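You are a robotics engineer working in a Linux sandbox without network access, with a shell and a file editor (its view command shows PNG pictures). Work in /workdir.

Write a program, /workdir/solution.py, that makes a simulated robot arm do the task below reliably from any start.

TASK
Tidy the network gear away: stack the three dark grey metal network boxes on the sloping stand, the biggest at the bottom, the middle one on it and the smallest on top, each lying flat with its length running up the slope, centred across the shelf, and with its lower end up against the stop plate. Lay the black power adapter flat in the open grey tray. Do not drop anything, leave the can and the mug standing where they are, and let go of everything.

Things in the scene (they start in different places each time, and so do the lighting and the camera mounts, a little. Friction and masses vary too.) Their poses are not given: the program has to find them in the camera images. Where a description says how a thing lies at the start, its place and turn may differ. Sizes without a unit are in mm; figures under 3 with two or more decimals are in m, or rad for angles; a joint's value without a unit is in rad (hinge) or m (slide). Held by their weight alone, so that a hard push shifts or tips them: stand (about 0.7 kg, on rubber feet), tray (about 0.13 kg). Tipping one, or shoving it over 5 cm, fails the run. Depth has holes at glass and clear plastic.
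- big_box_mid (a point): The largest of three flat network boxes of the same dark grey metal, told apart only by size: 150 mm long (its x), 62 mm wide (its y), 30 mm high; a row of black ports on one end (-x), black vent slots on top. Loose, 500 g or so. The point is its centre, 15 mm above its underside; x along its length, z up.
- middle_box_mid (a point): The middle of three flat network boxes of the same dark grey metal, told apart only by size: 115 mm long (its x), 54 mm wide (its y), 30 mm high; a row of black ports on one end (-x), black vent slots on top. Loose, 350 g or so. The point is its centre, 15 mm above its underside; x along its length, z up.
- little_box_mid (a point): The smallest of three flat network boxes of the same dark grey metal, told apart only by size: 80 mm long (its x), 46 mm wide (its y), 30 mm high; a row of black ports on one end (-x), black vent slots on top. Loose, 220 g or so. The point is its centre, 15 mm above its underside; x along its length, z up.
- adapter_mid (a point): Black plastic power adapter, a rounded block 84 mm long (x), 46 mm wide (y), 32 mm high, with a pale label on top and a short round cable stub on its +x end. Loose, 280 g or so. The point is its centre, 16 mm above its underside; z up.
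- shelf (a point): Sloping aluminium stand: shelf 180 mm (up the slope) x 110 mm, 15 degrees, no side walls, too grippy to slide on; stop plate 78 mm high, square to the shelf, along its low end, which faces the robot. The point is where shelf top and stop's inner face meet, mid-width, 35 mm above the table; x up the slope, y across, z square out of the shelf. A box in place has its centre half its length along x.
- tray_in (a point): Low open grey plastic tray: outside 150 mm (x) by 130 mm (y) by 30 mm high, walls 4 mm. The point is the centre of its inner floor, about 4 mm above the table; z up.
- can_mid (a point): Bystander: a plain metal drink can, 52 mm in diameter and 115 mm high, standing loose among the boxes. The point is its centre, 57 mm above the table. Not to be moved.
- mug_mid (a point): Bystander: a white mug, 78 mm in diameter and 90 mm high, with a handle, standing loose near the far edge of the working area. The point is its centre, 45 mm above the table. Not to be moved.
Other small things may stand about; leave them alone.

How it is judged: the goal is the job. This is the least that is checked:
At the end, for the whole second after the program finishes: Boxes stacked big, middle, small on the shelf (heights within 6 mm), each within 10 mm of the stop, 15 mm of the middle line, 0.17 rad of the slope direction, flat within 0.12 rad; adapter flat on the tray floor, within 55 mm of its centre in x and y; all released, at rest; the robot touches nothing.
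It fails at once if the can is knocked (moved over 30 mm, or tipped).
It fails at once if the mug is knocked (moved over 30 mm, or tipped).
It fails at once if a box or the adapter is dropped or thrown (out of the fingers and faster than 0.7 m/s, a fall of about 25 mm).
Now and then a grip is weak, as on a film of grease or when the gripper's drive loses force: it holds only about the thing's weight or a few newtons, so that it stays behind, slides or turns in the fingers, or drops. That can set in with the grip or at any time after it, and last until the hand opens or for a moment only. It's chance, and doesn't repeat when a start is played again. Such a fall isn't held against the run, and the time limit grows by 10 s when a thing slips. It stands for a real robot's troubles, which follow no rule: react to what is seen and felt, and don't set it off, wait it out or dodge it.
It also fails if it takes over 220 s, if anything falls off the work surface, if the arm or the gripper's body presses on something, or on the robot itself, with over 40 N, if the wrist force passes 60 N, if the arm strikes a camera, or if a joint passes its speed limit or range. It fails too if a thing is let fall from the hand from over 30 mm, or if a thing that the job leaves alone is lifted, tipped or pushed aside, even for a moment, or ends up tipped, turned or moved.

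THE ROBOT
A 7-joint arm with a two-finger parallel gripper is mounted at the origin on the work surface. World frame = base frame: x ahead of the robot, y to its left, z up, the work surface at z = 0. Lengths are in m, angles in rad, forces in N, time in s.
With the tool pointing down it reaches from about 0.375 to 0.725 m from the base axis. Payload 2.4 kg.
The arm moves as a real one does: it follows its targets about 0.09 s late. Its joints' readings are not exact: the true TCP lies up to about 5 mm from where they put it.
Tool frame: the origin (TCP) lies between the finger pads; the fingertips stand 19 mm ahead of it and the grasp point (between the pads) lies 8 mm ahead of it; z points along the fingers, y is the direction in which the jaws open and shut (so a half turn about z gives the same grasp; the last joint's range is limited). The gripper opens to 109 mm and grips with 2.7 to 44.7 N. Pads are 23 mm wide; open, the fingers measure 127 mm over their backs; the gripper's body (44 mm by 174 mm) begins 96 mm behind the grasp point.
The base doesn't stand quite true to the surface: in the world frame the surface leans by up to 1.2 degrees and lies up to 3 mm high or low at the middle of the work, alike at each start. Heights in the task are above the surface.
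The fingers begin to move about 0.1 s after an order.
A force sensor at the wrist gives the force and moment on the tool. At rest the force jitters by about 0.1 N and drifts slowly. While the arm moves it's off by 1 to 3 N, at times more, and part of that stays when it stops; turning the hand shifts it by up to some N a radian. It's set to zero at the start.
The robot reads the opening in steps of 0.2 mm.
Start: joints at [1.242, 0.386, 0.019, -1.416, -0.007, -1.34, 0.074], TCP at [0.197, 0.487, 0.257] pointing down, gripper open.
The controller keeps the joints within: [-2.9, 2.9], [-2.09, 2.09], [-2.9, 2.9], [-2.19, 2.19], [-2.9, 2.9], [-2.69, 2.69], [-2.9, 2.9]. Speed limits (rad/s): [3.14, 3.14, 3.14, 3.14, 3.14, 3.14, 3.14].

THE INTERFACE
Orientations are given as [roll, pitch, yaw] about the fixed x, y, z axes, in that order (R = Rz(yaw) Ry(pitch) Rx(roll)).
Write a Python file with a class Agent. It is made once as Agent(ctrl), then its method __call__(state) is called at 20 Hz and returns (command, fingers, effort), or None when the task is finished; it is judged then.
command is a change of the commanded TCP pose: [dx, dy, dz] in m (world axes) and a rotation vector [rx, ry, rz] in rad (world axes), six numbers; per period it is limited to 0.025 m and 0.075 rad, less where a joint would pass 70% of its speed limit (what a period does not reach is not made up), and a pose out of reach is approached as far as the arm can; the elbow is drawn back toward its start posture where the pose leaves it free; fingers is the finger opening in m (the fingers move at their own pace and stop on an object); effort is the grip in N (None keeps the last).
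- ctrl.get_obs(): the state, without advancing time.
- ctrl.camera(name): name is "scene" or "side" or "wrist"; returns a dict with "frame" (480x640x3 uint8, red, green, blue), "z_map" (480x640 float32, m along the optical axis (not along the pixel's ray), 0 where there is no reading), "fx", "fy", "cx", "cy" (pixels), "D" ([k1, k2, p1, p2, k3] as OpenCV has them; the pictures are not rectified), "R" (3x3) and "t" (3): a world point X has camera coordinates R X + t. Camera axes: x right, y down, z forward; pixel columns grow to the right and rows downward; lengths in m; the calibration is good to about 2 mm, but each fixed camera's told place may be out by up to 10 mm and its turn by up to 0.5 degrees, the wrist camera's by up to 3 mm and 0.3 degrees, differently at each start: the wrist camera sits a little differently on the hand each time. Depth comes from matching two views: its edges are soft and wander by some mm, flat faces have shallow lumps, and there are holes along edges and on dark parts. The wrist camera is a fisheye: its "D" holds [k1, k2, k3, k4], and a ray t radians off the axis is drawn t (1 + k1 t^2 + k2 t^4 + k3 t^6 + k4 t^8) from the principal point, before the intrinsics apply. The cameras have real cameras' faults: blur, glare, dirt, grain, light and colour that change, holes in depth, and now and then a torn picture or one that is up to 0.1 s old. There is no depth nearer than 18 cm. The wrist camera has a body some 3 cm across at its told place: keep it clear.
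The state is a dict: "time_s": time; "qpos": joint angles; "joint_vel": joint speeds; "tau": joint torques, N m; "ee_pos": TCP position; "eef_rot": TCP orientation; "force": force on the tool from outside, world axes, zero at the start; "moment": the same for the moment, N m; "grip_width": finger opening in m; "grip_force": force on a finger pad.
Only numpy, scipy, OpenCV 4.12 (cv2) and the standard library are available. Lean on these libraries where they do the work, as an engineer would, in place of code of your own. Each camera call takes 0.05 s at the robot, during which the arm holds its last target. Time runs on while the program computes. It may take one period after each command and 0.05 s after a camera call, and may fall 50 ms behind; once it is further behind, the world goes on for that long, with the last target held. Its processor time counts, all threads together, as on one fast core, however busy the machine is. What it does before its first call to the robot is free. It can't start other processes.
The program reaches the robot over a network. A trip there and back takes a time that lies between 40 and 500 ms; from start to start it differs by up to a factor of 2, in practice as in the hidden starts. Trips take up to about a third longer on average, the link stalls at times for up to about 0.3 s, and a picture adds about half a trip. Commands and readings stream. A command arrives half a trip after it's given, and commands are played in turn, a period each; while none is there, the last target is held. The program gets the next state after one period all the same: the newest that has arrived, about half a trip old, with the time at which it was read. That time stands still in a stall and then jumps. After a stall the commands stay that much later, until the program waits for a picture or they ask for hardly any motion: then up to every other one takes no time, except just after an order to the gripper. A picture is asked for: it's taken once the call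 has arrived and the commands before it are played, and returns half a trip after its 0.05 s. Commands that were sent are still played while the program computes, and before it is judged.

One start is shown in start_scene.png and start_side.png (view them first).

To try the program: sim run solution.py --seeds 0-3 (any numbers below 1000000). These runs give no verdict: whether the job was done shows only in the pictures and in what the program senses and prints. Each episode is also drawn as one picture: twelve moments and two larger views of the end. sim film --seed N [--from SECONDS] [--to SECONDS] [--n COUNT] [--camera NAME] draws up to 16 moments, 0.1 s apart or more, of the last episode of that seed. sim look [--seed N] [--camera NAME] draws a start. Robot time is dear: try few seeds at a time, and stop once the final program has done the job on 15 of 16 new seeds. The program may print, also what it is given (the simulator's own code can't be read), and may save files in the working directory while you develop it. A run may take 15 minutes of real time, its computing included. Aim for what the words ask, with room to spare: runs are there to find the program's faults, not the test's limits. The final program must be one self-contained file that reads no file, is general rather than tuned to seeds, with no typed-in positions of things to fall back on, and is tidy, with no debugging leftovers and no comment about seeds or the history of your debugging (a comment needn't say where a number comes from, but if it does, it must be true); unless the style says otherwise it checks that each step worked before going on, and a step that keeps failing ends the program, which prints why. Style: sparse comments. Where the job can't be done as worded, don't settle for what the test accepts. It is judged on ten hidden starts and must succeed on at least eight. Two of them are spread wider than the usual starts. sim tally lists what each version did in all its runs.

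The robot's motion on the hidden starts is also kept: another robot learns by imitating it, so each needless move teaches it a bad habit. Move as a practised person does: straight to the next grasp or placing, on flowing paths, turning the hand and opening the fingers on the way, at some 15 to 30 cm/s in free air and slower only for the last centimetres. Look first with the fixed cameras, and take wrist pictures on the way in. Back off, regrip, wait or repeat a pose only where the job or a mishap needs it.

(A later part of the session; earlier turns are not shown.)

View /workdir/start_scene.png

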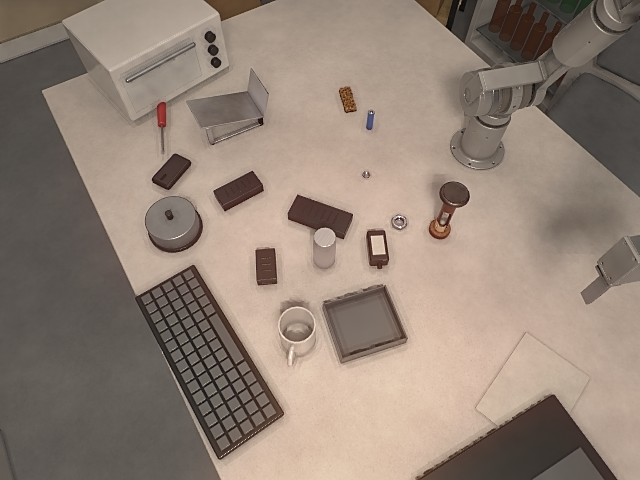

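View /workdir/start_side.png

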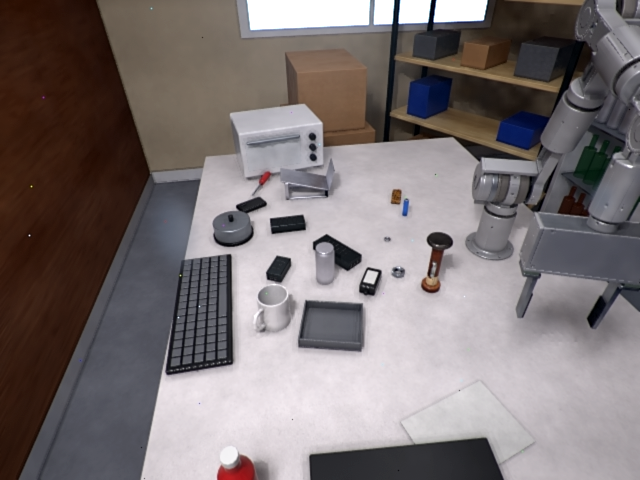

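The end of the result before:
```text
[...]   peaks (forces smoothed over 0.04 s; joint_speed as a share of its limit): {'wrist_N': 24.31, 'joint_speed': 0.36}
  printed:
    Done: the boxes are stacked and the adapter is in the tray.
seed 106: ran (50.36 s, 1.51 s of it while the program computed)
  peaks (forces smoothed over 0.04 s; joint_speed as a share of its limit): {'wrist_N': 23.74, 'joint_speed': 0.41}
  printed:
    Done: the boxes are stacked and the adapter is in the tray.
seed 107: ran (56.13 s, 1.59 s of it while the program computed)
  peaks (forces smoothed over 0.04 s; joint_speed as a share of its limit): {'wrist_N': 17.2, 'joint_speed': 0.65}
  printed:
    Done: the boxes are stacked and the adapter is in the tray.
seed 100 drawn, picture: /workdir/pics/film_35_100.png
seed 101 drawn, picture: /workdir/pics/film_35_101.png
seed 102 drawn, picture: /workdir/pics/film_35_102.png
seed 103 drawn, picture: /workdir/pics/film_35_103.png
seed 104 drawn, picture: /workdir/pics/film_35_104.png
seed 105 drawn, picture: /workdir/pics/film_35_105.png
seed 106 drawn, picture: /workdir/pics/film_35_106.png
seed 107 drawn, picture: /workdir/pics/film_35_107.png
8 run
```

```bash
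cd /workdir; cat > mont.py <<'E'
import cv2,numpy as np,glob,sys
rows=[]
for s in range(int(sys.argv[1]),int(sys.argv[2])+1):
    im=cv2.imread(sorted(glob.glob(f'pics/film_*_{s}.png'))[-1]);r=lambda a,w:cv2.resize(a,(w,420),interpolation=2)
    rows.append(np.hstack([r(np.vstack([im[25:215,50:250],im[475:665,950:1150]]),220),r(im[810:960,240:370],330),r(im[790:1050,770:1050],450)]))
cv2.imwrite('pics/a.png',np.vstack([np.hstack(rows[k:k+2]) for k in range(0,len(rows),2)]))
E
python3 mont.py 100 107
```

View /workdir/pics/a.png

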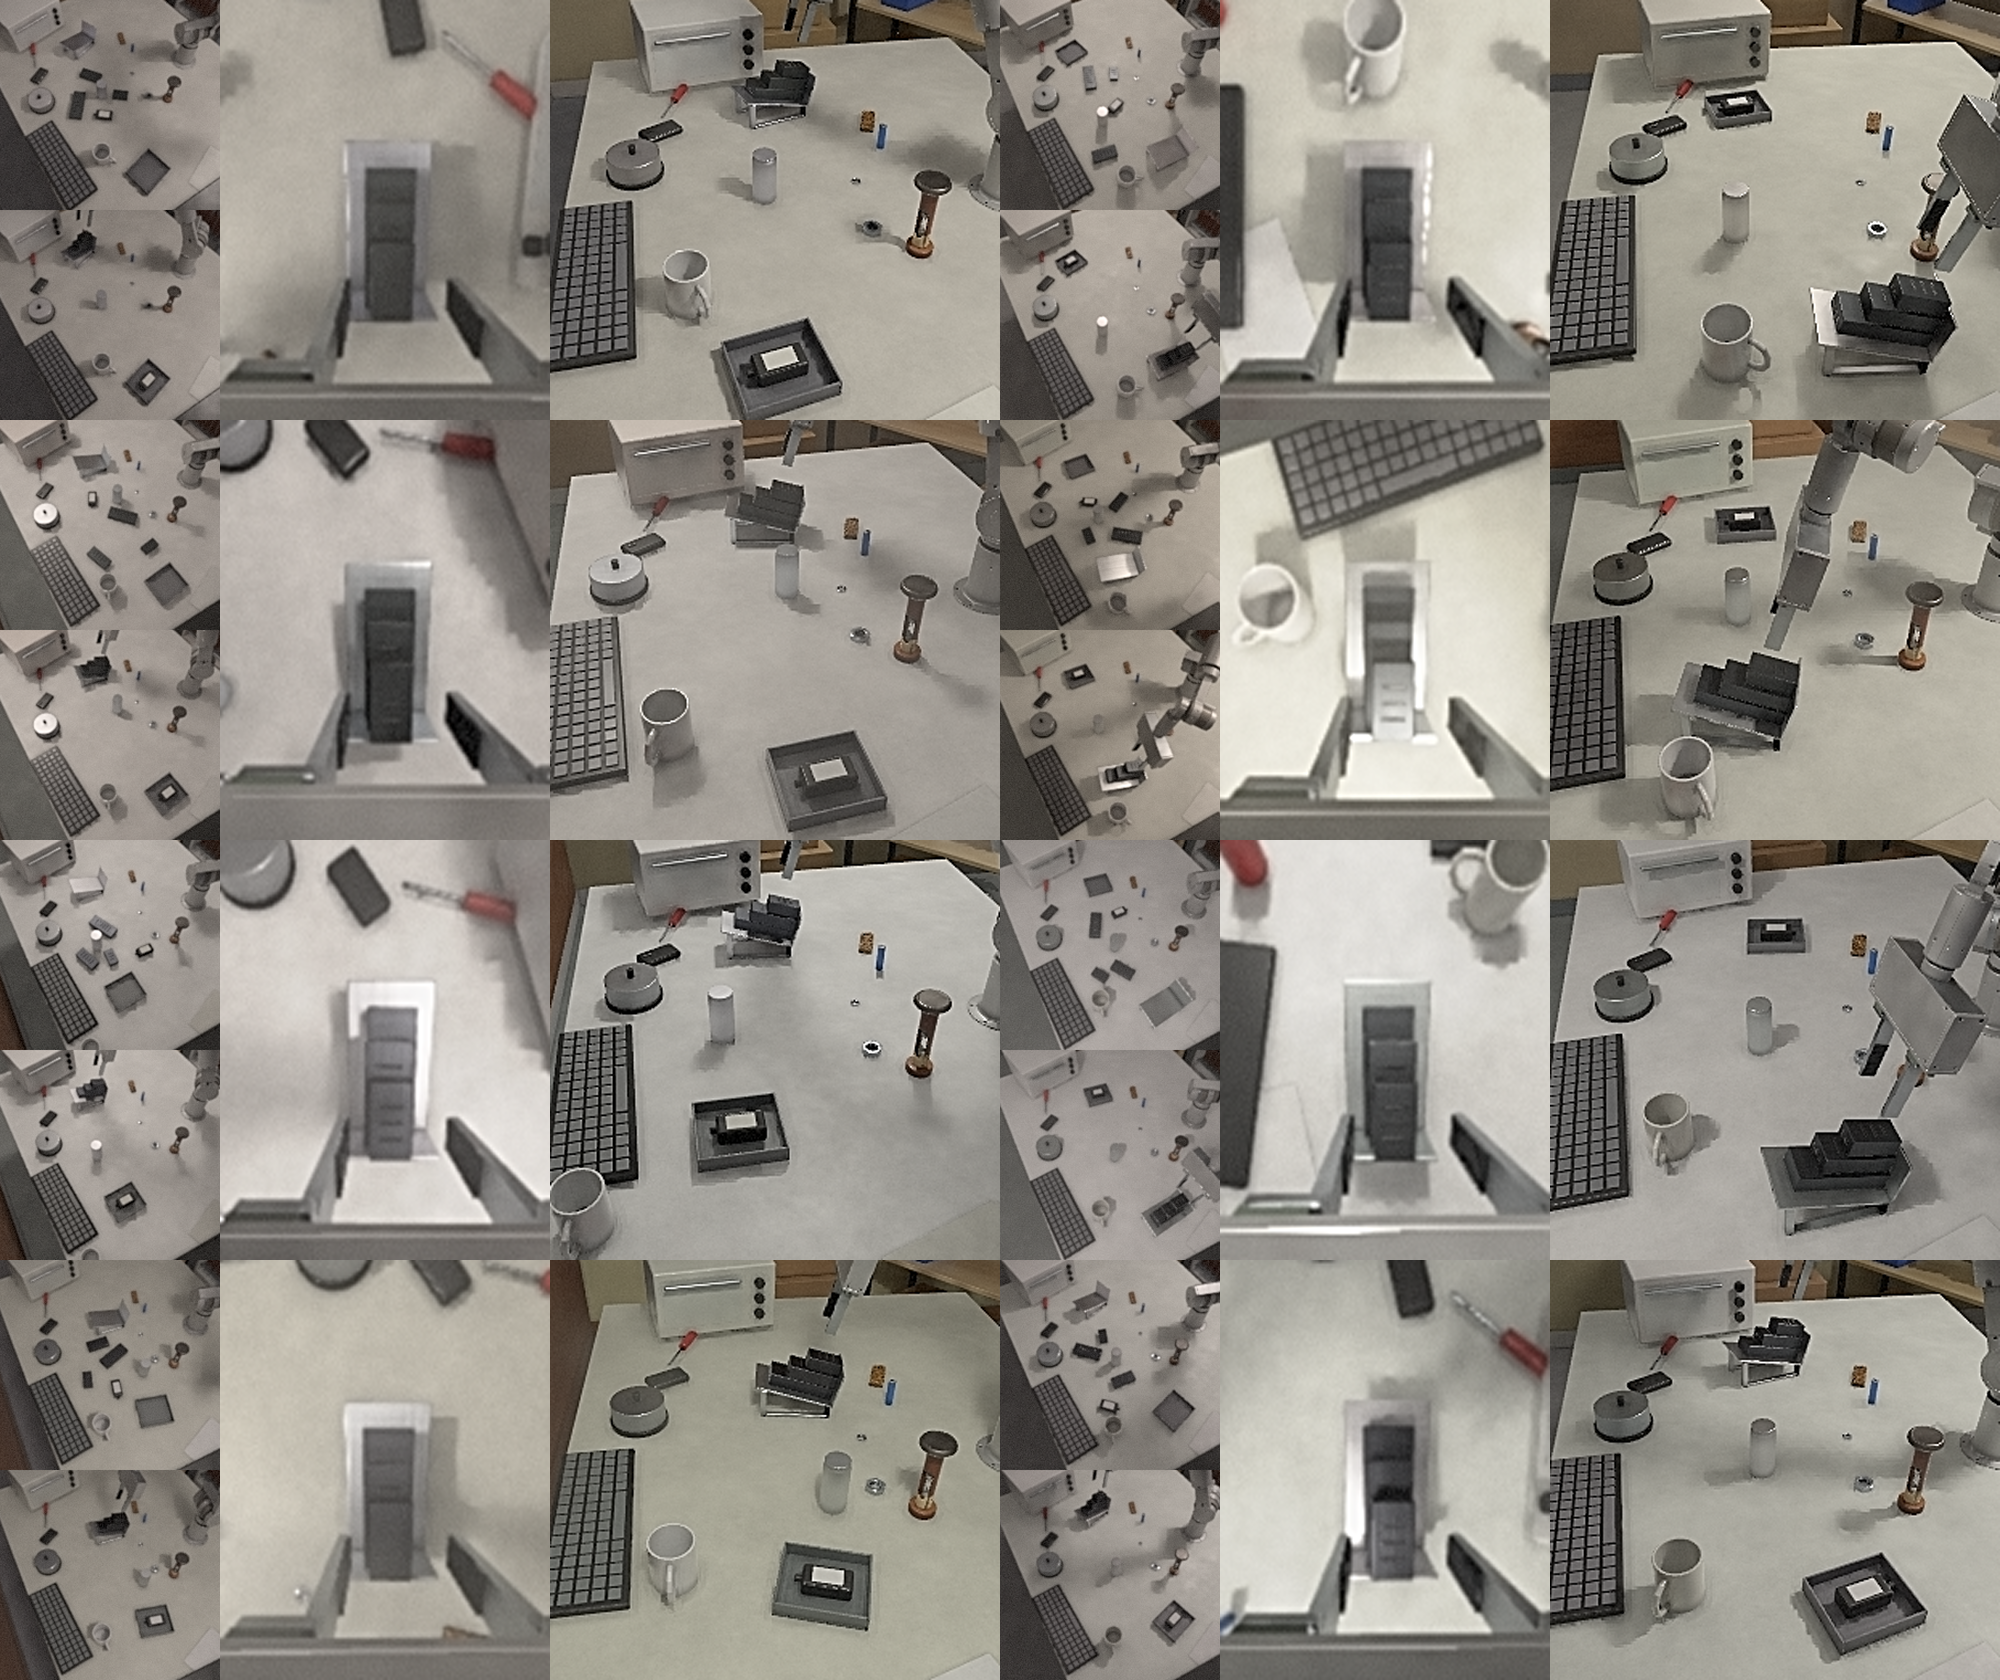

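```bash
cd /workdir; sim run solution.py --seeds 108-115 | grep -v -E "drawn|printed"; python3 mont.py 108 115; sim tally | tail -20
```

View /workdir/pics/a.png

```text
seed 108: ran (58.69 s, 2.42 s of it while the program computed)
  peaks (forces smoothed over 0.04 s; joint_speed as a share of its limit): {'wrist_N': 19.13, 'joint_speed': 0.69}
    Trouble with the adapter: it slipped out of the fingers.
    Done: the boxes are stacked and the adapter is in the tray.
seed 109: ran (55.37 s, 1.45 s of it while the program computed)
  peaks (forces smoothed over 0.04 s; joint_speed as a share of its limit): {'wrist_N': 25.17, 'joint_speed': 0.46}
    Done: the boxes are stacked and the adapter is in the tray.
seed 110: ran (52.83 s, 1.46 s of it while the program computed)
  peaks (forces smoothed over 0.04 s; joint_speed as a share of its limit): {'wrist_N': 15.69, 'joint_speed': 0.4}
    Done: the boxes are stacked and the adapter is in the tray.
seed 111: ran (63.91 s, 2.06 s of it while the program computed)
  peaks (forces smoothed over 0.04 s; joint_speed as a share of its limit): {'wrist_N': 28.42, 'joint_speed': 0.62}
    Trouble with the adapter: it slipped out of the fingers.
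    Done: the boxes are stacked and the adapter is in the tray.
seed 112: ran (49.69 s, 1.48 s of it while the program computed)
  peaks (forces smoothed over 0.04 s; joint_speed as a share of its limit): {'wrist_N': 17.6, 'joint_speed': 0.6}
    Done: the boxes are stacked and the adapter is in the tray.
seed 113: ran (76.88 s, 2.06 s of it while the program computed)
  peaks (forces smoothed over 0.04 s; joint_speed as a share of its limit): {'wrist_N': 22.25, 'joint_speed': 0.59}
    Trouble with the adapter: it slipped out of the fingers.
    Trouble with the big box: it slipped out of the fingers.
    Done: the boxes are stacked and the adapter is in the tray.
seed 114: ran (53.11 s, 1.41 s of it while the program computed)
  peaks (forces smoothed over 0.04 s; joint_speed as a share of its limit): {'wrist_N': 20.05, 'joint_speed': 0.46}
    Done: the boxes are stacked and the adapter is in the tray.
seed 115: ran (55.79 s, 1.43 s of it while the program computed)
  peaks (forces smoothed over 0.04 s; joint_speed as a share of its limit): {'wrist_N': 22.76, 'joint_speed': 0.33}
    Done: the boxes are stacked and the adapter is in the tray.
8 run
version 1, grab.py: 12 runs, on seeds 0-11; peak wrist force 0 N, highest fall 0 mm, largest shift of a thing to be left alone 0 mm
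version 2, e1.py: 1 runs, on seeds 0; peak wrist force 17 N, highest fall 0 mm, largest shift of a thing to be left alone 0 mm
version 3, dev.py: 3 runs, on seeds 0-2; peak wrist force 23 N, highest fall 0 mm, largest shift of a thing to be left alone 0 mm
version 4, dev.py: 4 runs, on seeds 5-6,10-11; peak wrist force 23 N, highest fall 0 mm, largest shift of a thing to be left alone 0 mm
version 5, dev_b.py: 1 runs, on seeds 3; peak wrist force 61 N, highest fall 44 mm, largest shift of a thing to be left alone 0 mm
version 6, dev_c.py: 1 runs, on seeds 4; peak wrist force 60 N, highest fall 29 mm, largest shift of a thing to be left alone 0 mm
version 7, dev_d.py: 1 runs, on seeds 7; peak wrist force 50 N, highest fall 2 mm, largest shift of a thing to be left alone 0 mm
version 8, dev_b.py: 1 runs, on seeds 3; peak wrist force 20 N, highest fall 44 mm, largest shift of a thing to be left alone 0 mm
version 9, dev_a.py: 1 runs, on seeds 8; peak wrist force 10 N, highest fall 47 mm, largest shift of a thing to be left alone 0 mm
version 10, dev_a.py: 2 runs, on seeds 8-9; peak wrist force 18 N, highest fall 94 mm, largest shift of a thing to be left alone 13 mm
version 11, solution.py as it stands: 16 runs, on seeds 100-115; peak wrist force 28 N, highest fall 0 mm, largest shift of a thing to be left alone 0 mm
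```

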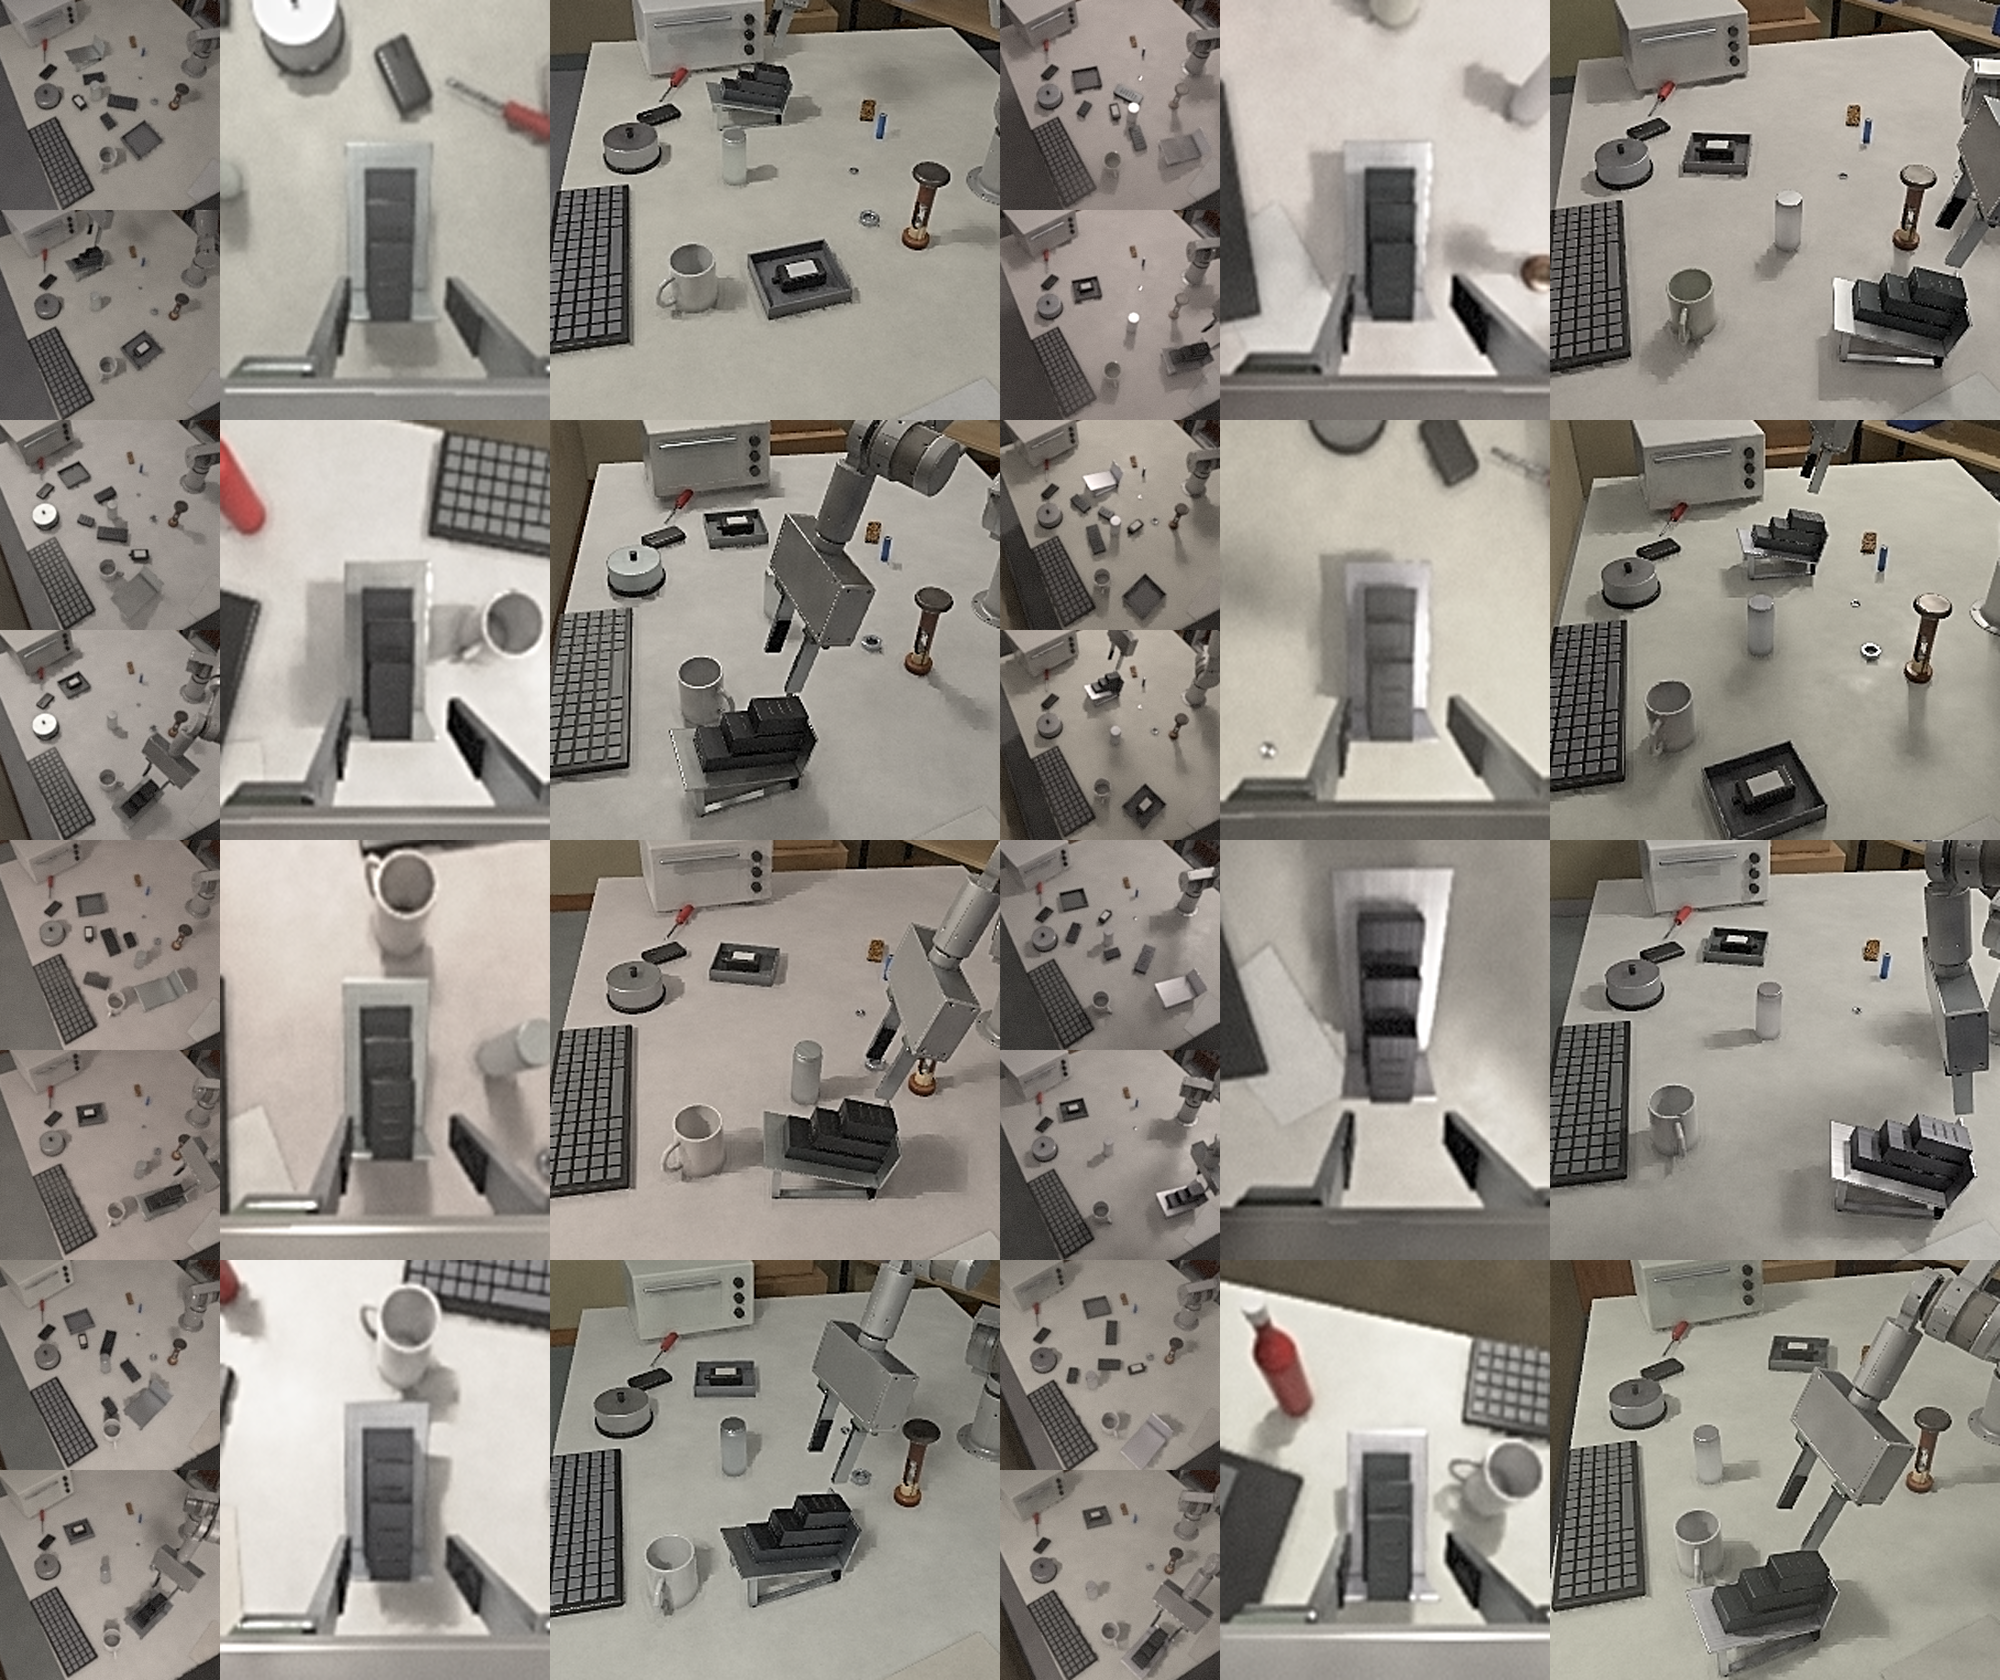

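```bash
cd /workdir; sim film --seed 8 --from 26 --to 38 --n 12 --camera scene; sim film --seed 9 --from 24 --to 80 --n 8 --camera scene; python3 -c "
import cv2,numpy as np
o=[]
for s in(8,9):
    im=cv2.imread(f'pics/film_27_{s}.png');a,b=im[:225,:300],im[450:675,900:1200];o.append(cv2.resize(np.hstack([a,b,np.clip(cv2.absdiff(a,b)*3.,0,255).astype('u1')]),None,fx=2.2,fy=2.2,interpolation=2))
cv2.imwrite('pics/a.png',np.vstack(o))"
```

View /workdir/pics/a.png

```text
picture: /workdir/pics/part_3_8.png
picture: /workdir/pics/part_4_9.png
```

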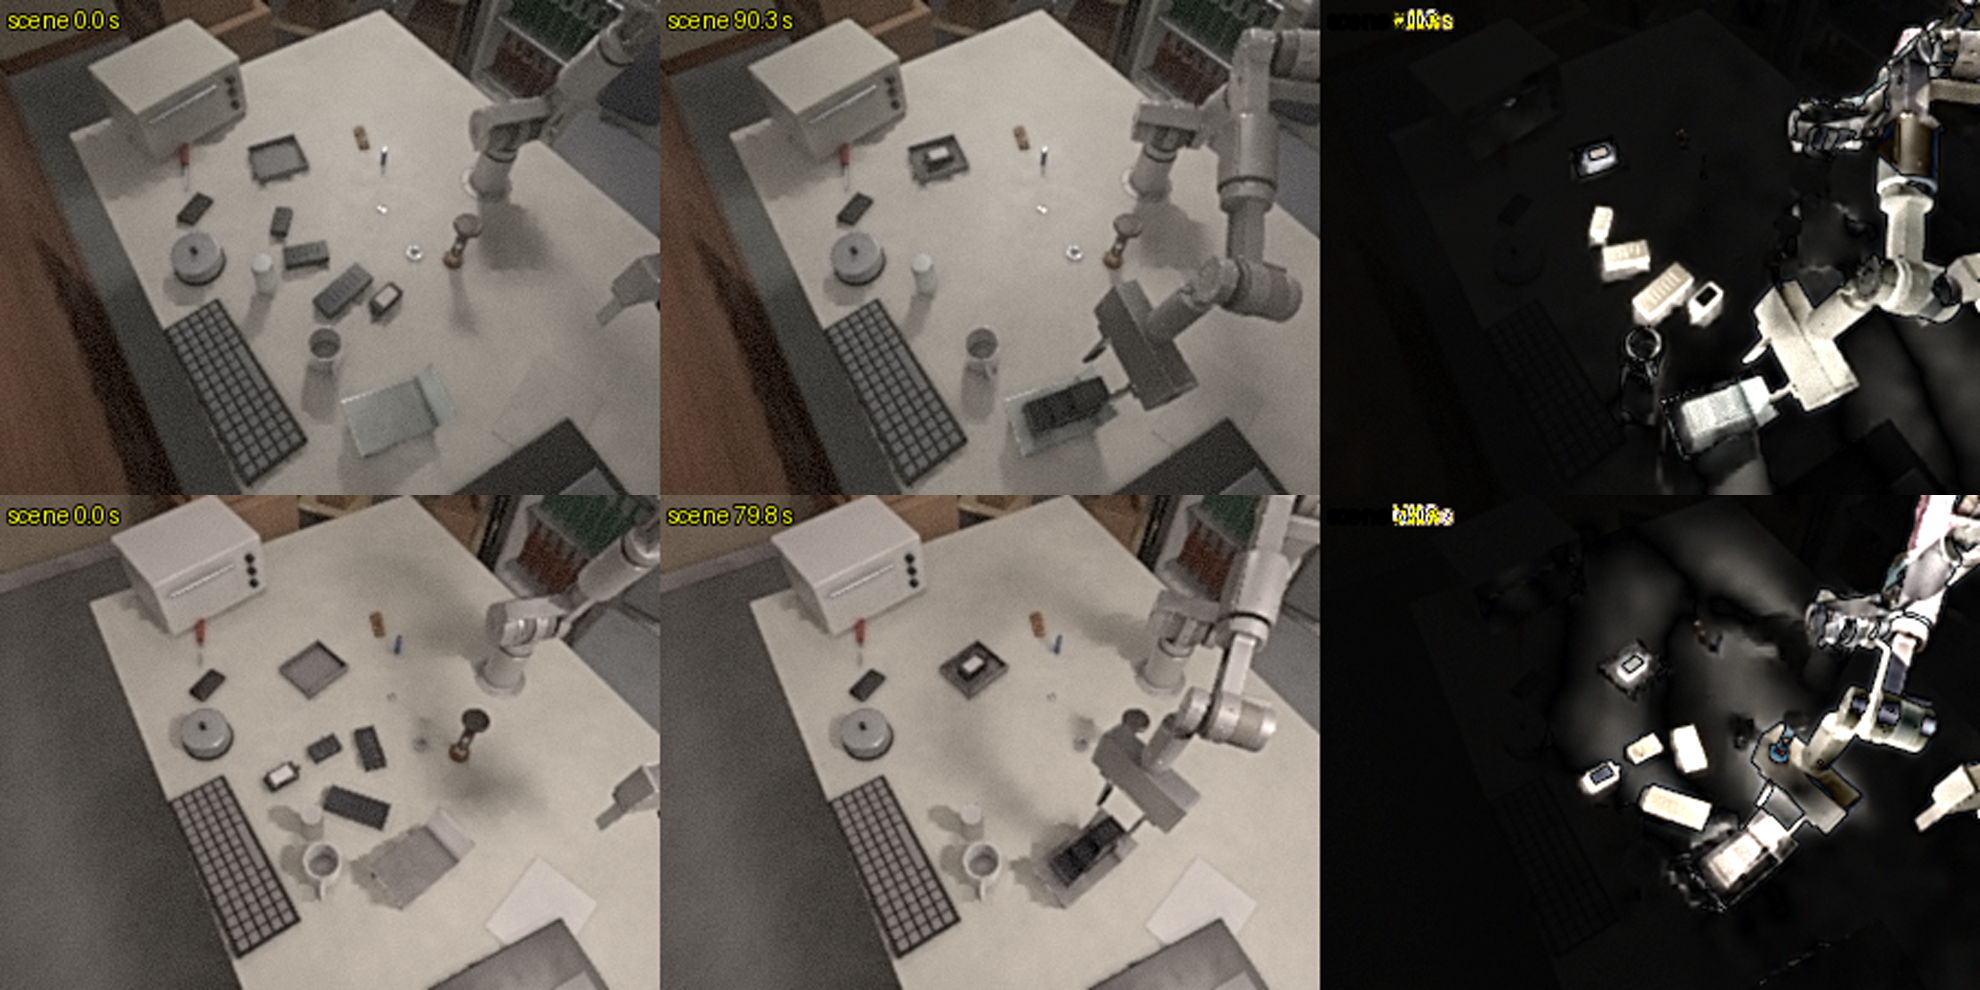

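```bash
cd /workdir; sim film --seed 8 --from 26.4 --to 28.5 --n 8 --camera side; python3 -c "
import cv2,glob,os,numpy as np
im=cv2.imread(max(glob.glob('pics/part_*_8.png'),key=os.path.getmtime));t=[im[300*(k//3):,400*(k%3):][120:260,120:260] for k in range(8)]
cv2.imwrite('pics/a.png',cv2.resize(np.vstack([np.hstack(t[:4]),np.hstack(t[4:])]),None,fx=3,fy=3,interpolation=2))"; grep -n -E "open\(|seed|pickle" solution.py
```

View /workdir/pics/a.png

```text
picture: /workdir/pics/part_5_8.png
```

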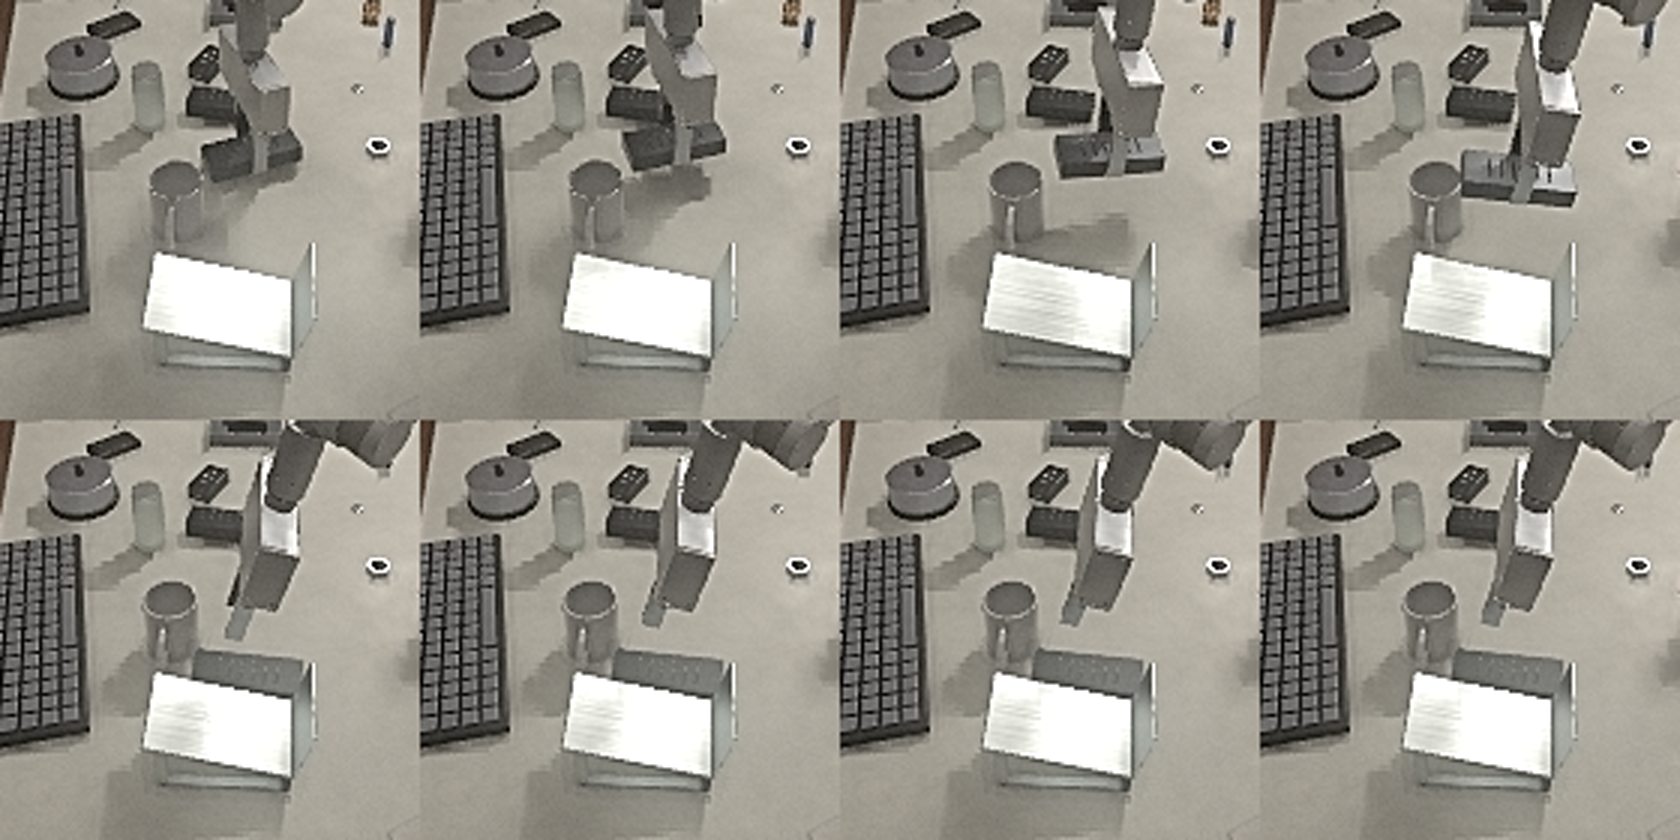

